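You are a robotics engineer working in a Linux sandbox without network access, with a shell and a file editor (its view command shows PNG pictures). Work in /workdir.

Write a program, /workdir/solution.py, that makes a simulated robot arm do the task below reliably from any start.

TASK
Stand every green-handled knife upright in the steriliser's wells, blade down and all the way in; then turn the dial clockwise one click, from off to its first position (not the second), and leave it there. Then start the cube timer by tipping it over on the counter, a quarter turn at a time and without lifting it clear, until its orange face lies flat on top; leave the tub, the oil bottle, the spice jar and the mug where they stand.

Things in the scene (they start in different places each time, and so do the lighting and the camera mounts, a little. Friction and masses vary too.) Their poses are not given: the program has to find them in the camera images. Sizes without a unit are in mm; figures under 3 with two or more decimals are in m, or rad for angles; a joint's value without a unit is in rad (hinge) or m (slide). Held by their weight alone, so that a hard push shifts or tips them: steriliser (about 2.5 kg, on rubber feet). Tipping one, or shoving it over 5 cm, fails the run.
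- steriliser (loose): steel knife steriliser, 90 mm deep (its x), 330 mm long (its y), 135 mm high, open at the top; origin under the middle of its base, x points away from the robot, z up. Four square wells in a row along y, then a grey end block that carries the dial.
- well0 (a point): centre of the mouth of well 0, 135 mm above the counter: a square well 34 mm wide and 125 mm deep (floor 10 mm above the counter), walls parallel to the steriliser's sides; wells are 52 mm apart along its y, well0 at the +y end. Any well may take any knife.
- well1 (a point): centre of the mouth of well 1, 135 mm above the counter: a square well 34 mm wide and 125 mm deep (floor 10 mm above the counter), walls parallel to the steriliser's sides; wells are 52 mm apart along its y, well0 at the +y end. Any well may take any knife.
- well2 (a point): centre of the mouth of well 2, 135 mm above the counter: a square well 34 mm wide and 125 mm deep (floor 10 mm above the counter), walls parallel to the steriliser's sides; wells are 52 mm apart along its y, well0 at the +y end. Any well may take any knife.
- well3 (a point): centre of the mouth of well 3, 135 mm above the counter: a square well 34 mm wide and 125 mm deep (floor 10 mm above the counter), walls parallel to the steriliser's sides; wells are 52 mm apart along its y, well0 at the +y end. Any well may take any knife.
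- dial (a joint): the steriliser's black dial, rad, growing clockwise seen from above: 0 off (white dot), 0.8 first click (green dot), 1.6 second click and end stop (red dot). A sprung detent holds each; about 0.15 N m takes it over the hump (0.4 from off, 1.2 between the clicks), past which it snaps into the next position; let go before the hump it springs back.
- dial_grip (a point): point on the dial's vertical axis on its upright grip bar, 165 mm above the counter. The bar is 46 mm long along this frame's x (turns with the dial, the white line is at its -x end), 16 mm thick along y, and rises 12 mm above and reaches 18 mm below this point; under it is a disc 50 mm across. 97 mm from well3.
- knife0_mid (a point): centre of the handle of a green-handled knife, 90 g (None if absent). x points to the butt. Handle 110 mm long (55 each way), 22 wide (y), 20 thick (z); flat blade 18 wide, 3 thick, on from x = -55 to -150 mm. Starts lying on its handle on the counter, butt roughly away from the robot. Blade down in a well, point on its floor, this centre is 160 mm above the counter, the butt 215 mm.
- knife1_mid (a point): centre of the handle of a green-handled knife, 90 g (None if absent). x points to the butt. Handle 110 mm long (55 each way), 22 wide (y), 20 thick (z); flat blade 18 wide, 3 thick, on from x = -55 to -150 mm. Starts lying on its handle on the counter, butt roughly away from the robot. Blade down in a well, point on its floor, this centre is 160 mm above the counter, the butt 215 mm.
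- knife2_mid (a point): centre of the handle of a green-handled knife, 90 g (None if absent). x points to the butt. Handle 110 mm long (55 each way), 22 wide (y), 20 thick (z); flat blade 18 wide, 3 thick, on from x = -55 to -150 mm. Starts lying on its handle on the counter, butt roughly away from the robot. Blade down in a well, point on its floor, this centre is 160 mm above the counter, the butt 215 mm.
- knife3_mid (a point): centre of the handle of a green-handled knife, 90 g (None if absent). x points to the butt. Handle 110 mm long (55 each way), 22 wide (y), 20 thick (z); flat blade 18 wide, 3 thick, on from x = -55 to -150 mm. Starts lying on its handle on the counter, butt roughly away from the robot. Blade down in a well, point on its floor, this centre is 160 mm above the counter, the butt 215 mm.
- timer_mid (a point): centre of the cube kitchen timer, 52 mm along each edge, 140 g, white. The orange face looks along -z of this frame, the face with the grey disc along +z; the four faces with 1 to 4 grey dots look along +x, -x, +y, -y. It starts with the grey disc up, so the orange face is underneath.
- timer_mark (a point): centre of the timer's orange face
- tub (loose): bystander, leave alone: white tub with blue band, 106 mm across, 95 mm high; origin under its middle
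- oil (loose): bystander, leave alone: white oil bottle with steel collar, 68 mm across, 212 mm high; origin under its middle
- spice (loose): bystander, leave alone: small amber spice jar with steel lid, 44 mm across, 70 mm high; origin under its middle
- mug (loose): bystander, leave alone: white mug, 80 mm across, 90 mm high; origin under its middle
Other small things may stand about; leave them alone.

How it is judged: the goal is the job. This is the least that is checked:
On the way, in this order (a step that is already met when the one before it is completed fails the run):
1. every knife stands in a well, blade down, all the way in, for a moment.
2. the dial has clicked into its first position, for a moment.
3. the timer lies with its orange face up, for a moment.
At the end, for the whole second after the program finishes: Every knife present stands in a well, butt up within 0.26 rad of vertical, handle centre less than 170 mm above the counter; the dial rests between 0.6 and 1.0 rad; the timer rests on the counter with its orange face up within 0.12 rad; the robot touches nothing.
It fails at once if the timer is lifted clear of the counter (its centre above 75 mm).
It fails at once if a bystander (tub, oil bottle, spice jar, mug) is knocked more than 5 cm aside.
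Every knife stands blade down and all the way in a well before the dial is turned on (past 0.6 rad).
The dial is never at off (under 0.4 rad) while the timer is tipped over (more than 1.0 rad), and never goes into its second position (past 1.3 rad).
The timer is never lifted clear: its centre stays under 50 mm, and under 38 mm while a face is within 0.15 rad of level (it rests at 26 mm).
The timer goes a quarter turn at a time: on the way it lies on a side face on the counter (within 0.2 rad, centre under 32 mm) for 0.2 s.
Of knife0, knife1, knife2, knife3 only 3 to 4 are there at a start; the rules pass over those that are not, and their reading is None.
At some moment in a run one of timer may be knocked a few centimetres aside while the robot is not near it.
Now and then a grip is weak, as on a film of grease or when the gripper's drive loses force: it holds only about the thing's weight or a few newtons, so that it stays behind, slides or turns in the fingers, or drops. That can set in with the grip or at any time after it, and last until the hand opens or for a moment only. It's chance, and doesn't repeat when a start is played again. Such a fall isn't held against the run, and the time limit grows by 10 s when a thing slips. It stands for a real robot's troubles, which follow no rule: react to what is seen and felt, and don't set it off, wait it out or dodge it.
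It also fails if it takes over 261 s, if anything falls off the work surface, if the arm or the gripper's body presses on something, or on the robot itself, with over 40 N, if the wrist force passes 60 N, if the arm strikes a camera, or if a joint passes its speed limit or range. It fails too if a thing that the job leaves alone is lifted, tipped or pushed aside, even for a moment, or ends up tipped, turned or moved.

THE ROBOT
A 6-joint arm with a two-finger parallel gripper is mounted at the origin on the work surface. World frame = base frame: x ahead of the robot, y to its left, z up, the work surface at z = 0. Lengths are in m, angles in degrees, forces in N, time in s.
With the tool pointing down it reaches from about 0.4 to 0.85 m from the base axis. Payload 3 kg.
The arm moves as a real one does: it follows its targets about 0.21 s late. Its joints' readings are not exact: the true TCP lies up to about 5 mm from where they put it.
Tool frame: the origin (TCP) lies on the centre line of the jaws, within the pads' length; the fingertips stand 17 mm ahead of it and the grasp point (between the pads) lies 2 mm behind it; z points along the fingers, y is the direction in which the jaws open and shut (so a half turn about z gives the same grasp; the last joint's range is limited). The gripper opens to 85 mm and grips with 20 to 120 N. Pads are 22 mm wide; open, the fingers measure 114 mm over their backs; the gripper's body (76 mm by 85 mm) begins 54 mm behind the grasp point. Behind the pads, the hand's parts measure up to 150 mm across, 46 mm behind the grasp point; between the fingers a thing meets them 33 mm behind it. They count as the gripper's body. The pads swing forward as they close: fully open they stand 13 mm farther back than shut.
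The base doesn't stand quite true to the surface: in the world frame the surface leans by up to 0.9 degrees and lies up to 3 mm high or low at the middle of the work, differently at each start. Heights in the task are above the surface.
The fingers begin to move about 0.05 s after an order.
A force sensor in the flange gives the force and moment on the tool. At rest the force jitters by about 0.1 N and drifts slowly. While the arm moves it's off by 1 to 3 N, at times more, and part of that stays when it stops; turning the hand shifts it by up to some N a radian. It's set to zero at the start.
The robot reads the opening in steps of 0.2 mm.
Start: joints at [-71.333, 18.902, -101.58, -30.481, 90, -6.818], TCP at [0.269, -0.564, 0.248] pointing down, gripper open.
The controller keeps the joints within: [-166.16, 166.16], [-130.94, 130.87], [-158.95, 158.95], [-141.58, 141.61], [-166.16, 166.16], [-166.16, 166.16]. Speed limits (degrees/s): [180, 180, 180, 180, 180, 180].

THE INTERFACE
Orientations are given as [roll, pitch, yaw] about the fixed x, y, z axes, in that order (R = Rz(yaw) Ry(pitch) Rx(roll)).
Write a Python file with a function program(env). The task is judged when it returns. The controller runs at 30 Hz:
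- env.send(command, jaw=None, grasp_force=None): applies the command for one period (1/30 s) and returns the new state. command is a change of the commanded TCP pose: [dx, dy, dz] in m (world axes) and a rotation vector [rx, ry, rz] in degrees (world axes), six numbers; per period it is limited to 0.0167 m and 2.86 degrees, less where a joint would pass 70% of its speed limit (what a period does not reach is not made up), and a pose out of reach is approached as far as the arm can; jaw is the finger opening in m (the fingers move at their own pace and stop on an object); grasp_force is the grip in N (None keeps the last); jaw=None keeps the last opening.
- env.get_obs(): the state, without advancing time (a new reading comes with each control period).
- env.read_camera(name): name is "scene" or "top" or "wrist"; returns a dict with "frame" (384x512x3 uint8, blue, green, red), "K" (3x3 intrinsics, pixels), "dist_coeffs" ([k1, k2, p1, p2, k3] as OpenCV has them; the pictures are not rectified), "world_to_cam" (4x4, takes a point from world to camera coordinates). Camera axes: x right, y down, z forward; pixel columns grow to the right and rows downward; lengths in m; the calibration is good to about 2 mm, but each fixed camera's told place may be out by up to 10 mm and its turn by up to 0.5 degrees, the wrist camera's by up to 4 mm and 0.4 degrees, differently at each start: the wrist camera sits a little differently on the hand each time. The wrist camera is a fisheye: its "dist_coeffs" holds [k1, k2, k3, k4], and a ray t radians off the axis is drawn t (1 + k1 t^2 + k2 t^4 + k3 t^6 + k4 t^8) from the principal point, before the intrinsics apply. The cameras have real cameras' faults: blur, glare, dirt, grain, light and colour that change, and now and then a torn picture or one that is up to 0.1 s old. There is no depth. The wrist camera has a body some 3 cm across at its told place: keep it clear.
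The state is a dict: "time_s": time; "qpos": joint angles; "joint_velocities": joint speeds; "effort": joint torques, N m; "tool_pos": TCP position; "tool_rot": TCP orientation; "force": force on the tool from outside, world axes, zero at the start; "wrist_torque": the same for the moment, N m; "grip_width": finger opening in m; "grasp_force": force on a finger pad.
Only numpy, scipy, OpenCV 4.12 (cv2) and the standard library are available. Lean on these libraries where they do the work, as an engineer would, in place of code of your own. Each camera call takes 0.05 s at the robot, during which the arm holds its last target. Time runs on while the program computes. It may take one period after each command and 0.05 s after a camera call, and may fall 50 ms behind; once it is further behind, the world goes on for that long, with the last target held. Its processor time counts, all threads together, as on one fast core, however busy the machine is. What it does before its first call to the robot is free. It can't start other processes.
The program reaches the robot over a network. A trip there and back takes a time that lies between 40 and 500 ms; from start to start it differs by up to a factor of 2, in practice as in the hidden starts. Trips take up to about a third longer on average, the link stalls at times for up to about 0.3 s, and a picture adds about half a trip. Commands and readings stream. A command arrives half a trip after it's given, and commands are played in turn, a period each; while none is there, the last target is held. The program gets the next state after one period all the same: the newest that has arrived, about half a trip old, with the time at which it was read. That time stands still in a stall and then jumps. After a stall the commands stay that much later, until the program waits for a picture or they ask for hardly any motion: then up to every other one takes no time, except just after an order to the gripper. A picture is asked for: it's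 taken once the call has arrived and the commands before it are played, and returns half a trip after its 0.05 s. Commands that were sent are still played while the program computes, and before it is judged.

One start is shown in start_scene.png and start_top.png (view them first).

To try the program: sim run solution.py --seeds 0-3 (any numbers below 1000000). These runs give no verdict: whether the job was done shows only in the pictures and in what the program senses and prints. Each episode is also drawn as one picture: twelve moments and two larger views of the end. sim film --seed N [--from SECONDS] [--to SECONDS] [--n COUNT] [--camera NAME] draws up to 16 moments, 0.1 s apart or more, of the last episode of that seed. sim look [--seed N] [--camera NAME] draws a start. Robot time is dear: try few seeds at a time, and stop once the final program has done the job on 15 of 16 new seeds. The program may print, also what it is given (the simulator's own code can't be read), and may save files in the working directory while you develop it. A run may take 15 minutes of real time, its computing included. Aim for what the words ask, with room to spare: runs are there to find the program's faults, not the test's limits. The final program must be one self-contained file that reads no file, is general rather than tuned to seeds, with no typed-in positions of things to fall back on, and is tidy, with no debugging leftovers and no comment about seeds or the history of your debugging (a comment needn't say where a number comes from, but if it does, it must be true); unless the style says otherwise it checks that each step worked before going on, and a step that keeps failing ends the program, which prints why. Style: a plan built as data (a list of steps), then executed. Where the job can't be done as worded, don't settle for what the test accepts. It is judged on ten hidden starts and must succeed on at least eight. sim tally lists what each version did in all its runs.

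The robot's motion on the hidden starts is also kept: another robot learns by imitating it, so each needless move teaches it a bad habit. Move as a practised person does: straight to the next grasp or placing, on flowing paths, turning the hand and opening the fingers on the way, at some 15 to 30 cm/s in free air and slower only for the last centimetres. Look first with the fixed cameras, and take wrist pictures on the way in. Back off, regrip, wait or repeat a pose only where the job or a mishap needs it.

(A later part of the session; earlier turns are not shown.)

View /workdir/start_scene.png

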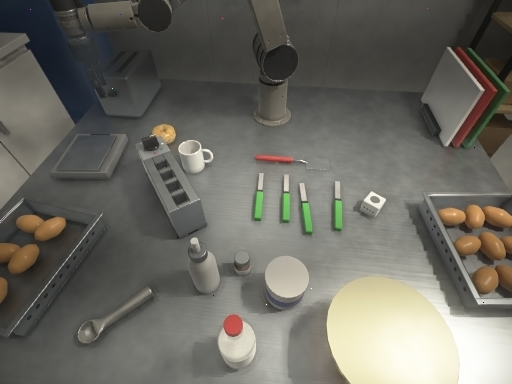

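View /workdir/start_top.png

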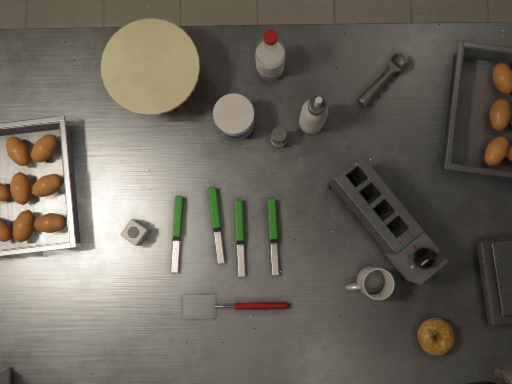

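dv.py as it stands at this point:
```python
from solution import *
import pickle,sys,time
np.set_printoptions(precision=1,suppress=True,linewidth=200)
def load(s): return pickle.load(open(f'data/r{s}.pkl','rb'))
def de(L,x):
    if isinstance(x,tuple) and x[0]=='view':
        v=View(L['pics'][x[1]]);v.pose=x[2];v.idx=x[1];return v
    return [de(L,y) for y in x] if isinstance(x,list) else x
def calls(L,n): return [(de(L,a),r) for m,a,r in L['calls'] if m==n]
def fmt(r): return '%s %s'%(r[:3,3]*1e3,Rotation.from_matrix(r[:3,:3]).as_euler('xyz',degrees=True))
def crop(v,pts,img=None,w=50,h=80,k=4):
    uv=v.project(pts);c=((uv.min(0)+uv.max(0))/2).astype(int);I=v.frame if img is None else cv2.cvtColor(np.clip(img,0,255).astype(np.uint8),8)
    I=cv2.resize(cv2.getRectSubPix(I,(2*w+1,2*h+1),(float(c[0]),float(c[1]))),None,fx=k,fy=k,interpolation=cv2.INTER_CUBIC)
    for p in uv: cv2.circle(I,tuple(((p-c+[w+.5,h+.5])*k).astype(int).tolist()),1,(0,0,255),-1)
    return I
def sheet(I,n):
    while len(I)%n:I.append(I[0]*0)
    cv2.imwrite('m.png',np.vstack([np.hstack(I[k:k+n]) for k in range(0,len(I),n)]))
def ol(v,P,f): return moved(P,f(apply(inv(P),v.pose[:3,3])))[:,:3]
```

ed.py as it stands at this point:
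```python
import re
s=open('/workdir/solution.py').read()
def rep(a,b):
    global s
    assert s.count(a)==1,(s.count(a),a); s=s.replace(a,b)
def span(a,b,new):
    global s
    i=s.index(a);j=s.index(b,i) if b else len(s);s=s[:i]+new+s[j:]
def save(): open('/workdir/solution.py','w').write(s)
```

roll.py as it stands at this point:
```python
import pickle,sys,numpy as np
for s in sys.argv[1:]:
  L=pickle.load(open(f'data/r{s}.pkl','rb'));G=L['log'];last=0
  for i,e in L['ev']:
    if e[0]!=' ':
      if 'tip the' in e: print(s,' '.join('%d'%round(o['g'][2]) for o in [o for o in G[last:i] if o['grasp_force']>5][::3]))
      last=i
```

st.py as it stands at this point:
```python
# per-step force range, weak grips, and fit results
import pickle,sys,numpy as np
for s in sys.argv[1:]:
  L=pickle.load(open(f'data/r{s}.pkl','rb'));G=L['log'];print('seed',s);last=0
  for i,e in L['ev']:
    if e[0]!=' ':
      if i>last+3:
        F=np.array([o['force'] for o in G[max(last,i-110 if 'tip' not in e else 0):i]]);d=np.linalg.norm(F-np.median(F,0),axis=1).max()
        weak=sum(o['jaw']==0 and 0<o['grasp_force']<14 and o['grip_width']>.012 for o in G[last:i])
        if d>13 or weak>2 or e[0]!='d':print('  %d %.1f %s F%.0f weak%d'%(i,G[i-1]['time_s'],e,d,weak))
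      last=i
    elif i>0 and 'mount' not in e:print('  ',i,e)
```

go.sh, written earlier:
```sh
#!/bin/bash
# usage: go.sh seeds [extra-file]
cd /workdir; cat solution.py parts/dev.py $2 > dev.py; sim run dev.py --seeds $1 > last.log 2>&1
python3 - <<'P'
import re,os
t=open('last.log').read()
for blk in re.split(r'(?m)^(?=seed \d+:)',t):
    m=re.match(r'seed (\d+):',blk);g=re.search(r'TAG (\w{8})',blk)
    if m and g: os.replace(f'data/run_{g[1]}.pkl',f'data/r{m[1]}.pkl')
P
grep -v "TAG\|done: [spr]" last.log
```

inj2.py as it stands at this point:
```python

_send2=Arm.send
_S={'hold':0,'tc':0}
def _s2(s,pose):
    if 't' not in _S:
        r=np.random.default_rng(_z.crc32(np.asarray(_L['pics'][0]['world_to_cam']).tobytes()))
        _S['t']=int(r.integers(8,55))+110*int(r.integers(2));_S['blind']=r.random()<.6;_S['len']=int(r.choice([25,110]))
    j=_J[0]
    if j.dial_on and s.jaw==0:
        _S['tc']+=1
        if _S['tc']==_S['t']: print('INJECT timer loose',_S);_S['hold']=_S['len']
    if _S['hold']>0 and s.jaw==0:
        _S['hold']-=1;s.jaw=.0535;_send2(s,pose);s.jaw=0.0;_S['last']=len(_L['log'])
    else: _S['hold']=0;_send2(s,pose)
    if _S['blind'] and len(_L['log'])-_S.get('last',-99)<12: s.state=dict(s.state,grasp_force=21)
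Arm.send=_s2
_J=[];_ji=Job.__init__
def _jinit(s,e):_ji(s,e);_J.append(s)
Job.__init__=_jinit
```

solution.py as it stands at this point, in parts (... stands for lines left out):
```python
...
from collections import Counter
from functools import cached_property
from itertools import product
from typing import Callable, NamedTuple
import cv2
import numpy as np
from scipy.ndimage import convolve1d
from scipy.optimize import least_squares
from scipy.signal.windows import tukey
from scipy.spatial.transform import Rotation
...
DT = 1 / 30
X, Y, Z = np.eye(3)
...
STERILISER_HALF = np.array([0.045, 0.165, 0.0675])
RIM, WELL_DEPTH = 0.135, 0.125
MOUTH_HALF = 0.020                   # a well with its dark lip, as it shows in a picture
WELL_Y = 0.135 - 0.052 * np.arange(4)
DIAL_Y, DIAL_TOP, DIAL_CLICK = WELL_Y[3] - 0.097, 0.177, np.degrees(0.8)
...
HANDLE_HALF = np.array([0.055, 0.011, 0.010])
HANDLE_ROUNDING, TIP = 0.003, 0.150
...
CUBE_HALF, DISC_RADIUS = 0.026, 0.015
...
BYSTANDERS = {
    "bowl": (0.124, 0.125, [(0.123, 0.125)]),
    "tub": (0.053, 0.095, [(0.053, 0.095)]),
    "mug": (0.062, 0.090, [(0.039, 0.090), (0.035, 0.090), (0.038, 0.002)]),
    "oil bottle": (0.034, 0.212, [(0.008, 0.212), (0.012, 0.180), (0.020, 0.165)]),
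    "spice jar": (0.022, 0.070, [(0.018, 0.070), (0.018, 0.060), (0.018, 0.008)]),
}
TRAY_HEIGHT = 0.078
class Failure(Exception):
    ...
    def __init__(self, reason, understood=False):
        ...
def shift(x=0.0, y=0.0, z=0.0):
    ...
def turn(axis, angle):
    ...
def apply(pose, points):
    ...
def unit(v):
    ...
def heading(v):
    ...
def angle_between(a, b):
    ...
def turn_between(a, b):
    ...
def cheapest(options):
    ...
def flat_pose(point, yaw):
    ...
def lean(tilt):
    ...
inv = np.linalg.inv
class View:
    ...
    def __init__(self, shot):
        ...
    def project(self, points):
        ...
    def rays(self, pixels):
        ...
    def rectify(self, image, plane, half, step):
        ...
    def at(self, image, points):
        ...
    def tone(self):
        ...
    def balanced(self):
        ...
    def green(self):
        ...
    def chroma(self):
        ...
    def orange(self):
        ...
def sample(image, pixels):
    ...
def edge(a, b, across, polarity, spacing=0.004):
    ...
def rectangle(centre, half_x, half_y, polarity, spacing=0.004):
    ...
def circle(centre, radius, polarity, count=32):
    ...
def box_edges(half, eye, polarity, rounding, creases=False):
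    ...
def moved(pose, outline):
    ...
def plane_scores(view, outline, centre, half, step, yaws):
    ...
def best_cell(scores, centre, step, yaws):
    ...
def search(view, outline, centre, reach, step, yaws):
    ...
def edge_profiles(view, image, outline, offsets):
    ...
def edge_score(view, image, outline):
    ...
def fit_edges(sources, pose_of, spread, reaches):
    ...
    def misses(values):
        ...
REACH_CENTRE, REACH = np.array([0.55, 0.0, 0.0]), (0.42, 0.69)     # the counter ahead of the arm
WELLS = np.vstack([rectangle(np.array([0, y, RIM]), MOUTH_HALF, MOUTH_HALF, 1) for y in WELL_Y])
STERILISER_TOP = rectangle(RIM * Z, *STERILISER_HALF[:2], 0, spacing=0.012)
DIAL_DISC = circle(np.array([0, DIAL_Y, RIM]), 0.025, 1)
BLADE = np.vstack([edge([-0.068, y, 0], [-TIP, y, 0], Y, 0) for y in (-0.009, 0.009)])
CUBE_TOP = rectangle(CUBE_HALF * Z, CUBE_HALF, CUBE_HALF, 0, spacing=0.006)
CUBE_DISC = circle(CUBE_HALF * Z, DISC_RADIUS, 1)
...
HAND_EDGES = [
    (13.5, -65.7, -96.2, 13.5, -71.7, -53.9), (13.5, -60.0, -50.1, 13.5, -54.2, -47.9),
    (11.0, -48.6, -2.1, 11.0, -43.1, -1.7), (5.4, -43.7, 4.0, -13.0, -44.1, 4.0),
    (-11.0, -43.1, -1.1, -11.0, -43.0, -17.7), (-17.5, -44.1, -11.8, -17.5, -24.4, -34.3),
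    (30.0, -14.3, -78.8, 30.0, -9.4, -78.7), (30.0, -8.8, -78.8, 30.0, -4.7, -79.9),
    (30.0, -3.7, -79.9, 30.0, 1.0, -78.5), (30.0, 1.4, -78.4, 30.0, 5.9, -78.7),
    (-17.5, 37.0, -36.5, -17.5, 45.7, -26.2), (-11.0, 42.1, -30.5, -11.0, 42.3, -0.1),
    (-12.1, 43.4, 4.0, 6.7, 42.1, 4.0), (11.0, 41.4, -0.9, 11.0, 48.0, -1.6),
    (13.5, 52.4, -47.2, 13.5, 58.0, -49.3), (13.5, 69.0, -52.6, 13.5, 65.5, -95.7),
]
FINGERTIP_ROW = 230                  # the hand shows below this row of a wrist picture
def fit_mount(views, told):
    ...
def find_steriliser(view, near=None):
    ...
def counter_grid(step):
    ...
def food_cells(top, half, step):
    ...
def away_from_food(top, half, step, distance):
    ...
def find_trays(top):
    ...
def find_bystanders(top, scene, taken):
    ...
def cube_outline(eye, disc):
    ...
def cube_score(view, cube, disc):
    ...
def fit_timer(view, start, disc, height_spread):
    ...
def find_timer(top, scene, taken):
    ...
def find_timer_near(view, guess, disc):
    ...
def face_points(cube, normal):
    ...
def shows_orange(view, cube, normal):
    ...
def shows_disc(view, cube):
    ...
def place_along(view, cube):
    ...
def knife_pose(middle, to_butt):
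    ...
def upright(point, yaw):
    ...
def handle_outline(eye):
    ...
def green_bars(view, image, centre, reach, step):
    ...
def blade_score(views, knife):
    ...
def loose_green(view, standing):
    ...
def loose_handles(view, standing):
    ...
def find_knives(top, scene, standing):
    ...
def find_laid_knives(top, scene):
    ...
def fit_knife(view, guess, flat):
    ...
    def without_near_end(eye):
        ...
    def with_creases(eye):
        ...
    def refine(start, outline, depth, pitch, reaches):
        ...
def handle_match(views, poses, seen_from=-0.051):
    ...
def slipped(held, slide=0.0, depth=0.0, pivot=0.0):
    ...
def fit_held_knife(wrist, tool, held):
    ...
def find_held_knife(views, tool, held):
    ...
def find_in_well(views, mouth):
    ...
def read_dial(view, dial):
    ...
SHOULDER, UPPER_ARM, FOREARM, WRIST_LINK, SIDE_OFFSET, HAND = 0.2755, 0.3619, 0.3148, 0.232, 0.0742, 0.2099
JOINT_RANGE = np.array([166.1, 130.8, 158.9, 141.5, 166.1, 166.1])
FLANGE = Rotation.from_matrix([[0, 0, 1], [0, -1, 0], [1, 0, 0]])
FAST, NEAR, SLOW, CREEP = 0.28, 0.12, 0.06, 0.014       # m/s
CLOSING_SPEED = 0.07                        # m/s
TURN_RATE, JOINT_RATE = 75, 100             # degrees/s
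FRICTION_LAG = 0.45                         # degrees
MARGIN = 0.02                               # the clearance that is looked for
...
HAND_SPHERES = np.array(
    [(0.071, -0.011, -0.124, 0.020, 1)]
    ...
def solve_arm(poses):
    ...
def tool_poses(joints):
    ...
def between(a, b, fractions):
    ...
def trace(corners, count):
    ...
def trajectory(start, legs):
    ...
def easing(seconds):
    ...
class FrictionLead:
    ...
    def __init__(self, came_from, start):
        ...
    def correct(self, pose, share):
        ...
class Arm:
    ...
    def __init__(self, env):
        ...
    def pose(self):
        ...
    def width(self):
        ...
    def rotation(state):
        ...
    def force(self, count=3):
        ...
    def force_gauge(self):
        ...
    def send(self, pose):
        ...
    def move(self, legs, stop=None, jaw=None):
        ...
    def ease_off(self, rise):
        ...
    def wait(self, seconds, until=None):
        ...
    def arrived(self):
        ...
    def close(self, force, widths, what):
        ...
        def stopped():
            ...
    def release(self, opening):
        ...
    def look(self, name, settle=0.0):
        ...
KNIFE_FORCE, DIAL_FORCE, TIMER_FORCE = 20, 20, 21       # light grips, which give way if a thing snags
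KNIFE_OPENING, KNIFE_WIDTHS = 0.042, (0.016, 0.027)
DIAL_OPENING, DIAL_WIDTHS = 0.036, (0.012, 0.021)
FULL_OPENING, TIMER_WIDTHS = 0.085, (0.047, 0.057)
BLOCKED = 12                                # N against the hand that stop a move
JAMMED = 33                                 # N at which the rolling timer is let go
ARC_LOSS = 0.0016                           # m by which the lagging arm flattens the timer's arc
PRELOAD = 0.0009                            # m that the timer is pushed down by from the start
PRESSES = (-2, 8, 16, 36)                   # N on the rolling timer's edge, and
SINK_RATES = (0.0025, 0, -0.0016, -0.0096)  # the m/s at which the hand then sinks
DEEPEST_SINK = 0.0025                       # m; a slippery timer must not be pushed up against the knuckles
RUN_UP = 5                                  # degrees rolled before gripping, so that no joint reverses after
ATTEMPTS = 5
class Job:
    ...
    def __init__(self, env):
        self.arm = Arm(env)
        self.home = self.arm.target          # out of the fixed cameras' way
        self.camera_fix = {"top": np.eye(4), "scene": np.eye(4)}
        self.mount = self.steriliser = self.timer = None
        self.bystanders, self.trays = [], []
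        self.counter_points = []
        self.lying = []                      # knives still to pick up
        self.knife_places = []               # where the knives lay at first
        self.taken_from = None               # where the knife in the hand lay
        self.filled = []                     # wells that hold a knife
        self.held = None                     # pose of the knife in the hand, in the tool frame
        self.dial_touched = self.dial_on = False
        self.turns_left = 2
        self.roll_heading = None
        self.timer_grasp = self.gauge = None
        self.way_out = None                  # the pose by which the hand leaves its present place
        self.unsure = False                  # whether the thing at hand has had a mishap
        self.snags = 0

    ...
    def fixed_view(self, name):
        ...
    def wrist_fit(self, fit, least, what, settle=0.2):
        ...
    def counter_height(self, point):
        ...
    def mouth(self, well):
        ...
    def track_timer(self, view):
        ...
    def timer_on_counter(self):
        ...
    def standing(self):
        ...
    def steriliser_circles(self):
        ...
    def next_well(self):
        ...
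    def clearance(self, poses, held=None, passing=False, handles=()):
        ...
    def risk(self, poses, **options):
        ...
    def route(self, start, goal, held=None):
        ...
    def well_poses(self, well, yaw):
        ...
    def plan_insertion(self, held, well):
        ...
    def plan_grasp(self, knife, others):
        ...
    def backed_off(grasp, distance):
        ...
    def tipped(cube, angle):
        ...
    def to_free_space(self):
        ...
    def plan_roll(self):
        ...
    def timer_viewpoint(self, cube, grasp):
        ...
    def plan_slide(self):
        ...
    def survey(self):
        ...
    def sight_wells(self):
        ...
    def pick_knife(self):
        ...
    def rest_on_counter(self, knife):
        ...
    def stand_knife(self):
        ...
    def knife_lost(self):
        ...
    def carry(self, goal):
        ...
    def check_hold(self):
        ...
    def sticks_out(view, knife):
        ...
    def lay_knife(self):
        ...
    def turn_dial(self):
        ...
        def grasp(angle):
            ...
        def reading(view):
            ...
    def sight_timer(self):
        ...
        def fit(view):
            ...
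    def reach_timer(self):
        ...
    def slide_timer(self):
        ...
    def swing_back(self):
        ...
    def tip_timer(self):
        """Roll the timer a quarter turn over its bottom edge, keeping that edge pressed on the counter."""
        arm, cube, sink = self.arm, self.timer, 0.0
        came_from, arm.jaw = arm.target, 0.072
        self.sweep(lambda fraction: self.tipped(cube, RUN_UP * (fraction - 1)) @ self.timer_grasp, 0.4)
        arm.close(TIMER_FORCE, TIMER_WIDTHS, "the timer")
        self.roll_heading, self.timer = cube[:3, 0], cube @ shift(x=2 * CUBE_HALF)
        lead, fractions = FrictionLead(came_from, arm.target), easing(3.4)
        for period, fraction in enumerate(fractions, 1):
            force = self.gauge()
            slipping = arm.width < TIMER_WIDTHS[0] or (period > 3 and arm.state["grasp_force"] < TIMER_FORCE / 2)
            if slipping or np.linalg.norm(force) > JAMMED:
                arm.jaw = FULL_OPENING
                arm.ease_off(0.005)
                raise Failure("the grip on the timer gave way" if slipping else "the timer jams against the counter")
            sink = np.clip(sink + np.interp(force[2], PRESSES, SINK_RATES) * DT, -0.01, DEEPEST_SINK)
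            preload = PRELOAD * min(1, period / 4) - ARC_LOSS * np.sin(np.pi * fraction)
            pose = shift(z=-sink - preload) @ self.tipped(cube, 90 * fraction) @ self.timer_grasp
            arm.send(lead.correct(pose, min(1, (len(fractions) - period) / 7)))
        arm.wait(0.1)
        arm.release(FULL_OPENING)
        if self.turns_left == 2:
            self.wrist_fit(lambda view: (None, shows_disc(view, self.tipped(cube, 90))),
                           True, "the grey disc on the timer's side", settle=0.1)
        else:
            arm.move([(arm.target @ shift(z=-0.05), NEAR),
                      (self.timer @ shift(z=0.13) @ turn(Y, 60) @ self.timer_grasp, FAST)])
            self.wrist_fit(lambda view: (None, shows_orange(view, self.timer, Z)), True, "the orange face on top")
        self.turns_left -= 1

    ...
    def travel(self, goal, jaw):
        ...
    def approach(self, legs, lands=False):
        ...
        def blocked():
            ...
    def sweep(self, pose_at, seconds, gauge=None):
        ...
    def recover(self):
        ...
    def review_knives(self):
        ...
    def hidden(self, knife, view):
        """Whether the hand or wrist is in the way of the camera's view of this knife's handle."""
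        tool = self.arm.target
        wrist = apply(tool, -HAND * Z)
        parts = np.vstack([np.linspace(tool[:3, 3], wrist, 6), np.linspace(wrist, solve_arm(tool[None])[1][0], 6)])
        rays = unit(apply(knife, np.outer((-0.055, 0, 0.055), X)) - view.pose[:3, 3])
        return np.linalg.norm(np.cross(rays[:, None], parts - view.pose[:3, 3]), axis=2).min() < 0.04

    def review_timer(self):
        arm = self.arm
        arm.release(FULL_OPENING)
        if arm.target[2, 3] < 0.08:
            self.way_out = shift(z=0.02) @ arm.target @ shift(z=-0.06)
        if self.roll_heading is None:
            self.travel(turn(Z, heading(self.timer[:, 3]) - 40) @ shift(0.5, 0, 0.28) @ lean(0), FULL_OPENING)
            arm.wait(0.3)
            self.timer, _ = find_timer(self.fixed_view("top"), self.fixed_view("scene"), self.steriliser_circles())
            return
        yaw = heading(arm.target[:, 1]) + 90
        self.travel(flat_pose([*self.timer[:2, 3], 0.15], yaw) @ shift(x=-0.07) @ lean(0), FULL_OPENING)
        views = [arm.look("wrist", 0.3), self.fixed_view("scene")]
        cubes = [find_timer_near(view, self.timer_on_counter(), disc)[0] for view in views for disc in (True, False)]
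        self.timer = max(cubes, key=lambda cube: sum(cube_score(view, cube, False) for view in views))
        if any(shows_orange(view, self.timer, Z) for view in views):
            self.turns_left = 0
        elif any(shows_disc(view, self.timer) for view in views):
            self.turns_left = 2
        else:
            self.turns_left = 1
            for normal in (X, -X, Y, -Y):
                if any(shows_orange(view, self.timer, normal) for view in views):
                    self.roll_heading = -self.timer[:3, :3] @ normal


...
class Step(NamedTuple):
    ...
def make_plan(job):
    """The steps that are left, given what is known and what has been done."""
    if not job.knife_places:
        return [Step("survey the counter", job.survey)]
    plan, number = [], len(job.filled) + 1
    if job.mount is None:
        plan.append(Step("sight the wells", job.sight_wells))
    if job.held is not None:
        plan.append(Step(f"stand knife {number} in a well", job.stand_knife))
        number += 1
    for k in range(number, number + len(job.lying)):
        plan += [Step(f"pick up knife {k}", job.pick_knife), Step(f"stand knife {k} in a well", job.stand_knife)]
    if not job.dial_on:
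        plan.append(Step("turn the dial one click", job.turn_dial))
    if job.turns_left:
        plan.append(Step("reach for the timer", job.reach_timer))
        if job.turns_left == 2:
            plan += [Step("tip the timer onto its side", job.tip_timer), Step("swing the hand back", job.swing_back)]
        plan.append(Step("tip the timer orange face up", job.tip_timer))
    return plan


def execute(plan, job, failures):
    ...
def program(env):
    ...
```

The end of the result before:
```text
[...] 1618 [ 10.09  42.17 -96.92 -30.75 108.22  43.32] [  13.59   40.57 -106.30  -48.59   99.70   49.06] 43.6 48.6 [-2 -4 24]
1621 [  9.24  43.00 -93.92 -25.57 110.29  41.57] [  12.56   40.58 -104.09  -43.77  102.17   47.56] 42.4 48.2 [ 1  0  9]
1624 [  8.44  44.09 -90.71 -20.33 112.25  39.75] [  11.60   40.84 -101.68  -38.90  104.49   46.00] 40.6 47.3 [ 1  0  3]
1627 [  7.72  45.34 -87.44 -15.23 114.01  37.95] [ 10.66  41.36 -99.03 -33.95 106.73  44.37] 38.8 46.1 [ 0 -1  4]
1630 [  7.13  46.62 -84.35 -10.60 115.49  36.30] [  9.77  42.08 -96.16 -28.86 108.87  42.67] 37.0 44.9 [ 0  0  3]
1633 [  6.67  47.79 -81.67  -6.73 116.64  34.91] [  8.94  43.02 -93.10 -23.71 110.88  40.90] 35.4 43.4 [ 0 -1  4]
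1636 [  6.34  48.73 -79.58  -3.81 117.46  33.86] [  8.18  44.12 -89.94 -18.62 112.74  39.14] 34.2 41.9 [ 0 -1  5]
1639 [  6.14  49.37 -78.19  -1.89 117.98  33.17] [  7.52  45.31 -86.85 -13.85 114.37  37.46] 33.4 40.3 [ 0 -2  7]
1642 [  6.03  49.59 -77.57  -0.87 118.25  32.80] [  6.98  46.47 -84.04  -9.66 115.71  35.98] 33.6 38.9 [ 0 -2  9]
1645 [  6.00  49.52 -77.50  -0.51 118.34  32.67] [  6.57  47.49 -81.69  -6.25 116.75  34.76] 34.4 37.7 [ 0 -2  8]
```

```bash
cd /workdir && python3 - <<'E'
from dv import *
L=load(100);G=L['log'];i0=[i for i,e in L['ev'] if 'reach for' in e][0]
k=[i for i in range(i0,i0+80) if G[i]['grasp_force']>1][0]
for i in [*range(k-2,k+10),*range(k+10,k+110,4)]:o=G[i];print(i,'%.2f'%o['time_s'],o['tool_pos']*1e3,o['g'],Arm.rotation(o).T@(o['wrist_torque']-G[k-4]['wrist_torque'])*100,'w%.1f g%.1f'%(o['grip_width']*1e3,o['grasp_force']))
print([(inv(c)@r)[0,3] for (v,c),r in calls(L,'place_along')])
(v,c),r=calls(L,'shows_disc')[-1]
p,sh=fit_edges([(v,v.tone,lambda e:cube_outline(e,True))],lambda p:c@shift(*p),[.006]*3,(8,4,3,2))
o=G[L['pics'][v.idx]['i']+1]
print('cube-pred',(inv(c)@p)[:3,3]*1e3,'in tool',Arm.rotation(o).T@(p[:3,3]-o['tool_pos'])*1e3,round(sh,2))
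E
```

```text
1335 47.75 [482.5 308.5  36.2] [-0.5  0.2  0.3] [ 1.  -0.4 -0. ] w55.9 g0.0
1336 47.78 [482.5 308.5  36.2] [-0.6  0.3  0.1] [ 0.7 -0.9 -0.1] w53.6 g0.0
1337 47.82 [482.5 308.5  36.4] [-0.4  0.5 -0.3] [  8.5 -14.9   1.4] w51.8 g22.3
1338 47.85 [482.5 308.4  36.4] [-0.1  0.5  0.1] [15.1 22.7  6.3] w51.8 g22.5
1339 47.88 [482.4 308.4  36.4] [-0.   0.6  0.4] [13.9 16.2  4.5] w51.8 g22.5
1340 47.92 [482.4 308.4  36.4] [0.1 0.6 0.9] [14.7 17.6  4.7] w51.8 g22.5
1341 47.95 [482.4 308.4  36.4] [-0.   0.7  0.8] [15.  19.7  3.8] w51.8 g22.5
1342 47.98 [482.4 308.4  36.3] [0.1 0.7 0.8] [12.7 14.4  5.3] w51.8 g22.8
1343 48.02 [482.3 308.4  36.3] [-0.1  0.7  1. ] [11.4 14.6  5. ] w51.8 g22.8
1344 48.05 [482.3 308.4  36.3] [-0.4  0.7  1.3] [ 5.9 16.9  5.3] w51.8 g22.9
1345 48.08 [482.4 308.4  36.3] [-0.7  0.7  1.6] [ 1.  17.4  4.7] w51.8 g22.9
1346 48.12 [482.4 308.4  36.3] [-1.   0.5  1.8] [-3.7 15.9  3.9] w51.8 g22.9
1347 48.15 [482.4 308.4  36.2] [-1.1  0.4  1.8] [-2.9 15.6  4. ] w51.8 g22.9
1351 48.28 [482.5 308.3  35.4] [-1.   1.   2.1] [ 1.  14.8  4.1] w51.8 g23.3
1355 48.42 [483.  308.1  34.6] [-0.3  0.7  0.9] [ 8.9 -4.   2. ] w51.8 g23.5
1359 48.55 [483.8 307.2  35.6] [-0.   0.7 -0.8] [  2.8 -14.4   0.3] w51.8 g23.4
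1363 48.68 [485.4 306.1  37.2] [-0.8  0.  -1.3] [ 1.2 -7.5  1.3] w51.8 g23.4
1367 48.82 [487.6 304.6  39.1] [-0.6  0.5 -0.6] [2.5 4.3 2.2] w51.8 g23.5
1371 48.95 [490.2 302.9  40.9] [-0.5 -0.  -0.1] [ 4.2 10.1  1.7] w51.8 g23.5
1375 49.08 [493.3 301.2  42.9] [-0.3  1.4 -0.9] [0.9 9.6 0.1] w51.8 g23.4
1379 49.22 [495.5 298.7  43.9] [-0.2  1.   0.3] [10.9 21.6  1.1] w51.8 g23.6
1383 49.35 [497.9 296.3  44.7] [-0.3  0.1  0.2] [ 2.  27.9 -0. ] w51.8 g23.8
1387 49.48 [501.1 294.2  45.8] [-0.8  0.8  1.2] [ 0.9 31.4  0.3] w51.8 g23.9
1391 49.62 [504.2 292.   46.6] [-2.   0.7  2.4] [ 0.2 33.4 -0.3] w51.8 g24.1
1395 49.75 [507.3 289.8  47. ] [-0.8  0.4  1.5] [-4.8 36.8  0.8] w51.8 g24.4
1399 49.88 [510.4 287.5  47.1] [-1.1  0.4  1.5] [-8.4 43.7 -0.4] w51.8 g24.7
1403 50.02 [513.5 285.2  46.8] [-1.1  0.2  3.2] [-24.4  35.9   0.2] w51.8 g25.2
1407 50.15 [517.  283.2  46.7] [-1.7 -1.2  8.4] [-48.3   5.9   1. ] w51.8 g25.7
1411 50.28 [520.9 281.4  46.1] [-4.5 -2.5 24.9] [-144.8 -127.9    8.9] w51.8 g27.6
1415 50.42 [523.8 279.3  45.7] [-1.8  0.3 13.6] [21.1 35.9  2.1] w51.8 g25.2
1419 50.55 [526.7 277.   44.7] [-1.7 -0.9 11.6] [-86.8 -73.4   9.6] w51.8 g26.1
1423 50.68 [529.8 275.   43.3] [-3.2 -2.2 18.4] [-117.1 -115.    14.7] w51.8 g26.5
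1427 50.82 [532.8 272.9  41.6] [-1.5 -2.7 19.4] [ -87.8 -112.5   15.9] w51.8 g26.5
1431 50.95 [535.1 271.1  39.9] [ 0.3 -3.1 18.3] [ -78.2 -110.4   16.7] w51.8 g26.5
1435 51.08 [536.7 269.9  38.6] [ 0.6 -3.1 17.2] [ -57.4 -104.7   17.5] w51.8 g26.4
1439 51.22 [537.5 269.1  37.7] [ 2.6 -1.5 13.7] [ 11.5 -38.4  12.7] w51.8 g25.9
1443 51.35 [536.7 268.4  37.3] [1.6 1.  6.5] [16.4 35.   6.4] w51.8 g25.3
[np.float64(0.0033072525102905703)]
cube-pred [ 2.  -0.5 -0.9] in tool [ 0.5  0.2 13. ] 0.87
```

```bash
cd /workdir && python3 - <<'E'
from ed import *
rep('''            if slipping or np.linalg.norm(force) > JAMMED:
''','''            if slipping and fraction < 0.2:
                arm.release(FULL_OPENING)
                arm.move([(self.tipped(cube, -RUN_UP) @ self.timer_grasp, SLOW)])
                self.timer = place_along(arm.look("wrist", 0.2), cube)
                raise Failure("the grip gave way before the timer had tipped", understood=True)
            if slipping or np.linalg.norm(force) > JAMMED:
''')
rep('''        self.timer_grasp = self.gauge = None
''','''        self.timer_grasp = None              # the tool's pose in the timer's frame, while the hand is around it
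        self.gauge = None
''')
rep('''    def review_timer(self):
        arm = self.arm
''','''    def review_timer(self):
        arm, self.timer_grasp = self.arm, None
''')
rep('''        plan.append(Step("reach for the timer", job.reach_timer))
''','''        if job.timer_grasp is None:
            plan.append(Step("reach for the timer", job.reach_timer))
''')
save()
E
awk 'length>120' solution.py
sed "s/_S\['t'\]=int(r.integers(8,55))+110\*int(r.integers(2));_S\['blind'\]=r.random()<.6/_S['t']=int(r.integers(6,20));_S['blind']=False/" inj2.py > inj3.py; ./go.sh 37-38 inj3.py; python3 roll.py 37 38; python3 st.py 37 38 | grep -A7 INJ
```

```text
seed 37: ran (64.7 s, 1.0 s of it while the program computed)
  peaks (forces smoothed over 0.04 s; joint_speed as a share of its limit): {'wrist_N': 24.66, 'joint_speed': 0.55}
     46.9 INJECT timer loose {'hold': 0, 'tc': 15, 't': 15, 'blind': False, 'len': 25}
     48.0 failed: tip the timer onto its side: the grip gave way before the timer had tipped
     61.7 failed: tip the timer orange face up: the wrist camera cannot make out the orange face on top
     63.0 the job is done
seed 38: ran (72.03 s, 0.92 s of it while the program computed)
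  peaks (forces smoothed over 0.04 s; joint_speed as a share of its limit): {'wrist_N': 28.4, 'joint_speed': 0.55}
     13.3 failed: stand knife 1 in a well: the knife had to be laid down for a better grip
     35.7 failed: stand knife 3 in a well: the knife slipped out of the fingers
     56.3 INJECT timer loose {'hold': 0, 'tc': 6, 't': 6, 'blind': False, 'len': 110}
     57.4 failed: tip the timer onto its side: the grip gave way before the timer had tipped
     70.6 the job is done
2 run
37 -1
37 0 -2 -2 -2 0 12 9 8 8 9 10 10 11 11 11 11 10 11 20 12 2 3 6 8 9 10 11 11 13 14 13 12 11 10 8 3 2
37 -1 -2 -1 -2 -1 7 10 7 9 10 11 11 14 14 17 17 18 19 23 18 4 5 10 11 14 17 18 18 18 19 18 11 9 9 8 3 3
38 0
38 1 1 2 3 8 12 12 11 11 11 11 10 7 10 10 10 9 9 9 10 10 10 11 22 18 1 1 1 2 5 8 8 8 9 8 3 3
38 -1 1 1 2 7 15 11 10 10 11 11 9 8 12 14 15 15 14 14 15 16 15 21 25 4 3 4 7 10 12 12 11 11 10 9 5 2
  1314 46.9 INJECT timer loose {'hold': 0, 'tc': 15, 't': 15, 'blind': False, 'len': 25} F2 weak1
   1345    place_along #20 [500.7 346.2  22.7] [  0.    0.  -83.6]
  1345 48.0 failed: tip the timer onto its side: the grip gave way before the timer had tipped F9 weak0
   1485    shows_disc #21 1.00
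  1485 52.8 done: tip the timer onto its side F15 weak1
   1548    place_along #22 [506.6 294.3  22.7] [  0.    0.  -83.6]
  1740 61.7 failed: tip the timer orange face up: the wrist camera cannot make out the orange face on top F23 weak1
   1776    find_timer_near #27 [513.3 241.4  23.7] [0.  0.  5.6] 0.60
--
  1568 56.3 INJECT timer loose {'hold': 0, 'tc': 6, 't': 6, 'blind': False, 'len': 110} F5 weak0
   1599    place_along #23 [436.4 370.2  22.7] [  0.    0.  -22.4]
  1599 57.4 failed: tip the timer onto its side: the grip gave way before the timer had tipped F2 weak0
   1739    shows_disc #24 1.00
  1739 62.2 done: tip the timer onto its side F22 weak0
   1802    place_along #25 [483.2 350.8  22.7] [  0.    0.  -22.4]
  1983 70.6 done: tip the timer orange face up F27 weak0
```

```bash
cd /workdir && python3 st.py 38 | head -14; python3 - <<'E'
from dv import *
L=load(37);I=[L['pics'][k]['frame'] for k in (23,26)];L=load(38);I+=[L['pics'][k]['frame'] for k in (4,5,6,8)];sheet(I,3)
E
```

View /workdir/m.png

```text
seed 38
   65    find_steriliser #3 [ 528.3 -309.9    8.1] [  0.    0.  -57.7] 0.88
   114    fit_knife #4 [569.6 -11.2  13.6] [-0.   0.  -0.6] 0.94
   233    fit_held_knife #5 [ 0.9 -0.  -1.7] [ 0.   3.3 -0. ] 1.00
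   239    find_held_knife #7 [ 7.1 -0.  -3.4] [-0.  6. -0.] 0.69
   239    fit_held_knife #7 [-2.9 -0.   2.4] [ 0.  -5.6  0. ] 1.00
  341 13.3 failed: stand knife 1 in a well: the knife had to be laid down for a better grip F4 weak1
   369    fit_knife #8 [570.2  -3.   12.1] [ 0.  -0.   0.5] 0.91
   488    fit_held_knife #9 [0.2 0.  0.1] [-0.  -0.7 -0. ] 1.00
   622    fit_knife #11 [557.5 162.4   9.5] [-0.  -0.   0.1] 0.92
   754    find_timer_near #12 [435.5 372.4  26. ] [ 0.   0.  67.8] 0.91
   754    shows_disc #12 1.00
   754    fit_held_knife #13 [ 0.1 -0.   0.1] [ 0.   0.1 -0. ] 1.00
   907    fit_knife #15 [541.1 237.3   8.6] [-0.   0.   5.8] 0.91
```

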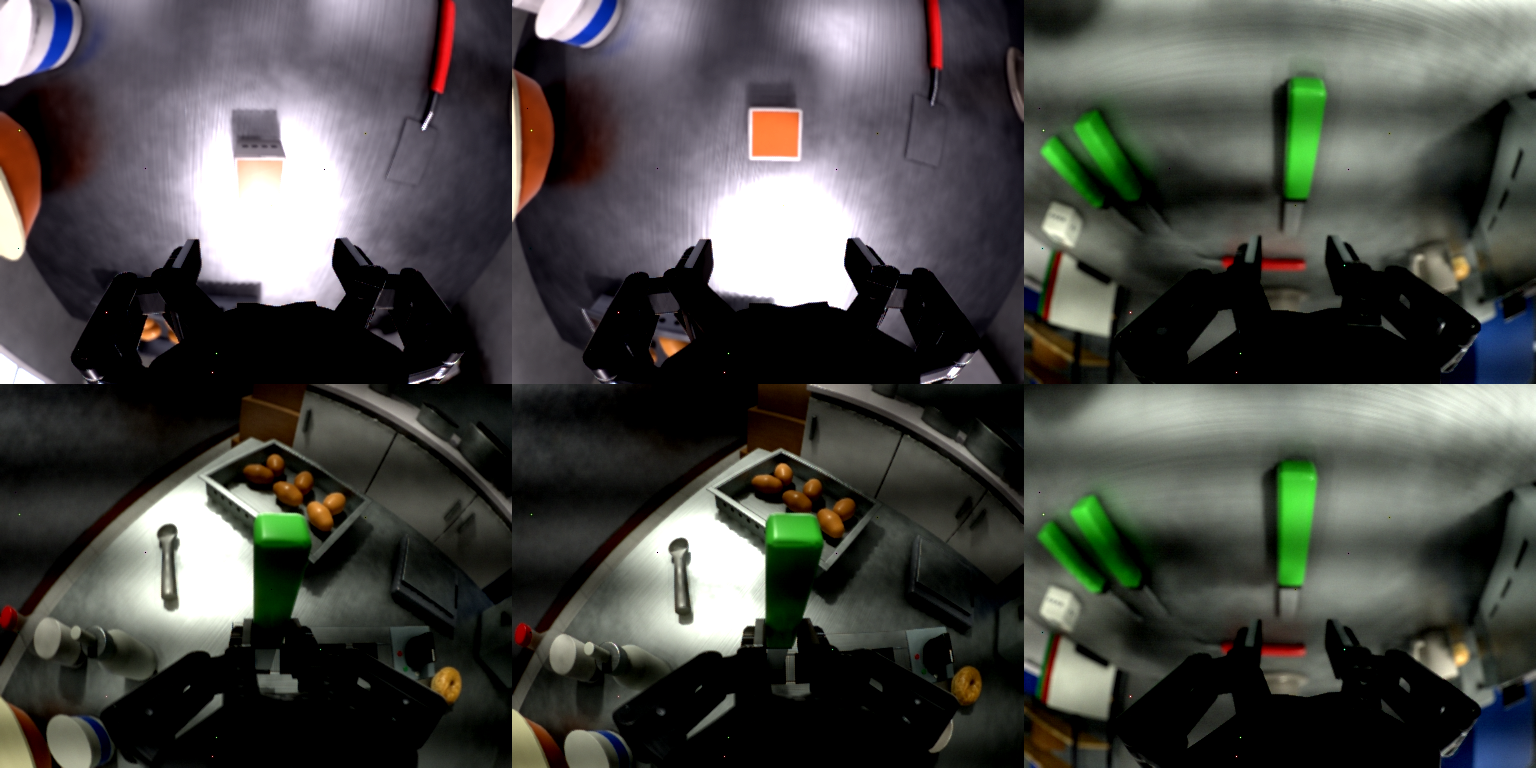

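```bash
cd /workdir && python3 - <<'E'
from ed import *
rep('''            self.wrist_fit(lambda view: (None, shows_orange(view, self.timer, Z)), True, "the orange face on top")
''','''            if not (shows_orange(arm.look("wrist", 0.2), self.timer, Z)
                    or shows_orange(self.fixed_view("scene"), self.timer, Z)):
                raise Failure("the orange face does not show on top")
''');save()
E
md5sum solution.py; cat > ends.py <<'E'
import sys,re,cv2,numpy as np
P=re.findall(r'seed (\d+) drawn, picture: (\S+)',open(sys.argv[1]).read())
I=[cv2.putText(cv2.imread(p)[675:].copy(),s,(480,40),0,1,(0,0,255),2) for s,p in P]
cv2.imwrite('m.png',np.vstack(I))
E
sim run solution.py --seeds 104-107 > f2.log 2>&1; grep -v "done: \|printed\|drawn" f2.log; python3 ends.py f2.log
```

View /workdir/m.png

```text
d406c53f34bc752b0e1ff7a385501acf  solution.py
seed 104: ran (62.38 s, 0.88 s of it while the program computed)
  peaks (forces smoothed over 0.04 s; joint_speed as a share of its limit): {'wrist_N': 23.52, 'joint_speed': 0.55}
    the job is done
seed 105: ran (56.46 s, 0.7 s of it while the program computed)
  peaks (forces smoothed over 0.04 s; joint_speed as a share of its limit): {'wrist_N': 20.74, 'joint_speed': 0.55}
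    the job is done
seed 106: ran (56.47 s, 0.69 s of it while the program computed)
  peaks (forces smoothed over 0.04 s; joint_speed as a share of its limit): {'wrist_N': 29.37, 'joint_speed': 0.55}
    the job is done
seed 107: ran (61.48 s, 0.88 s of it while the program computed)
  peaks (forces smoothed over 0.04 s; joint_speed as a share of its limit): {'wrist_N': 24.37, 'joint_speed': 0.55}
    the job is done
4 run
```

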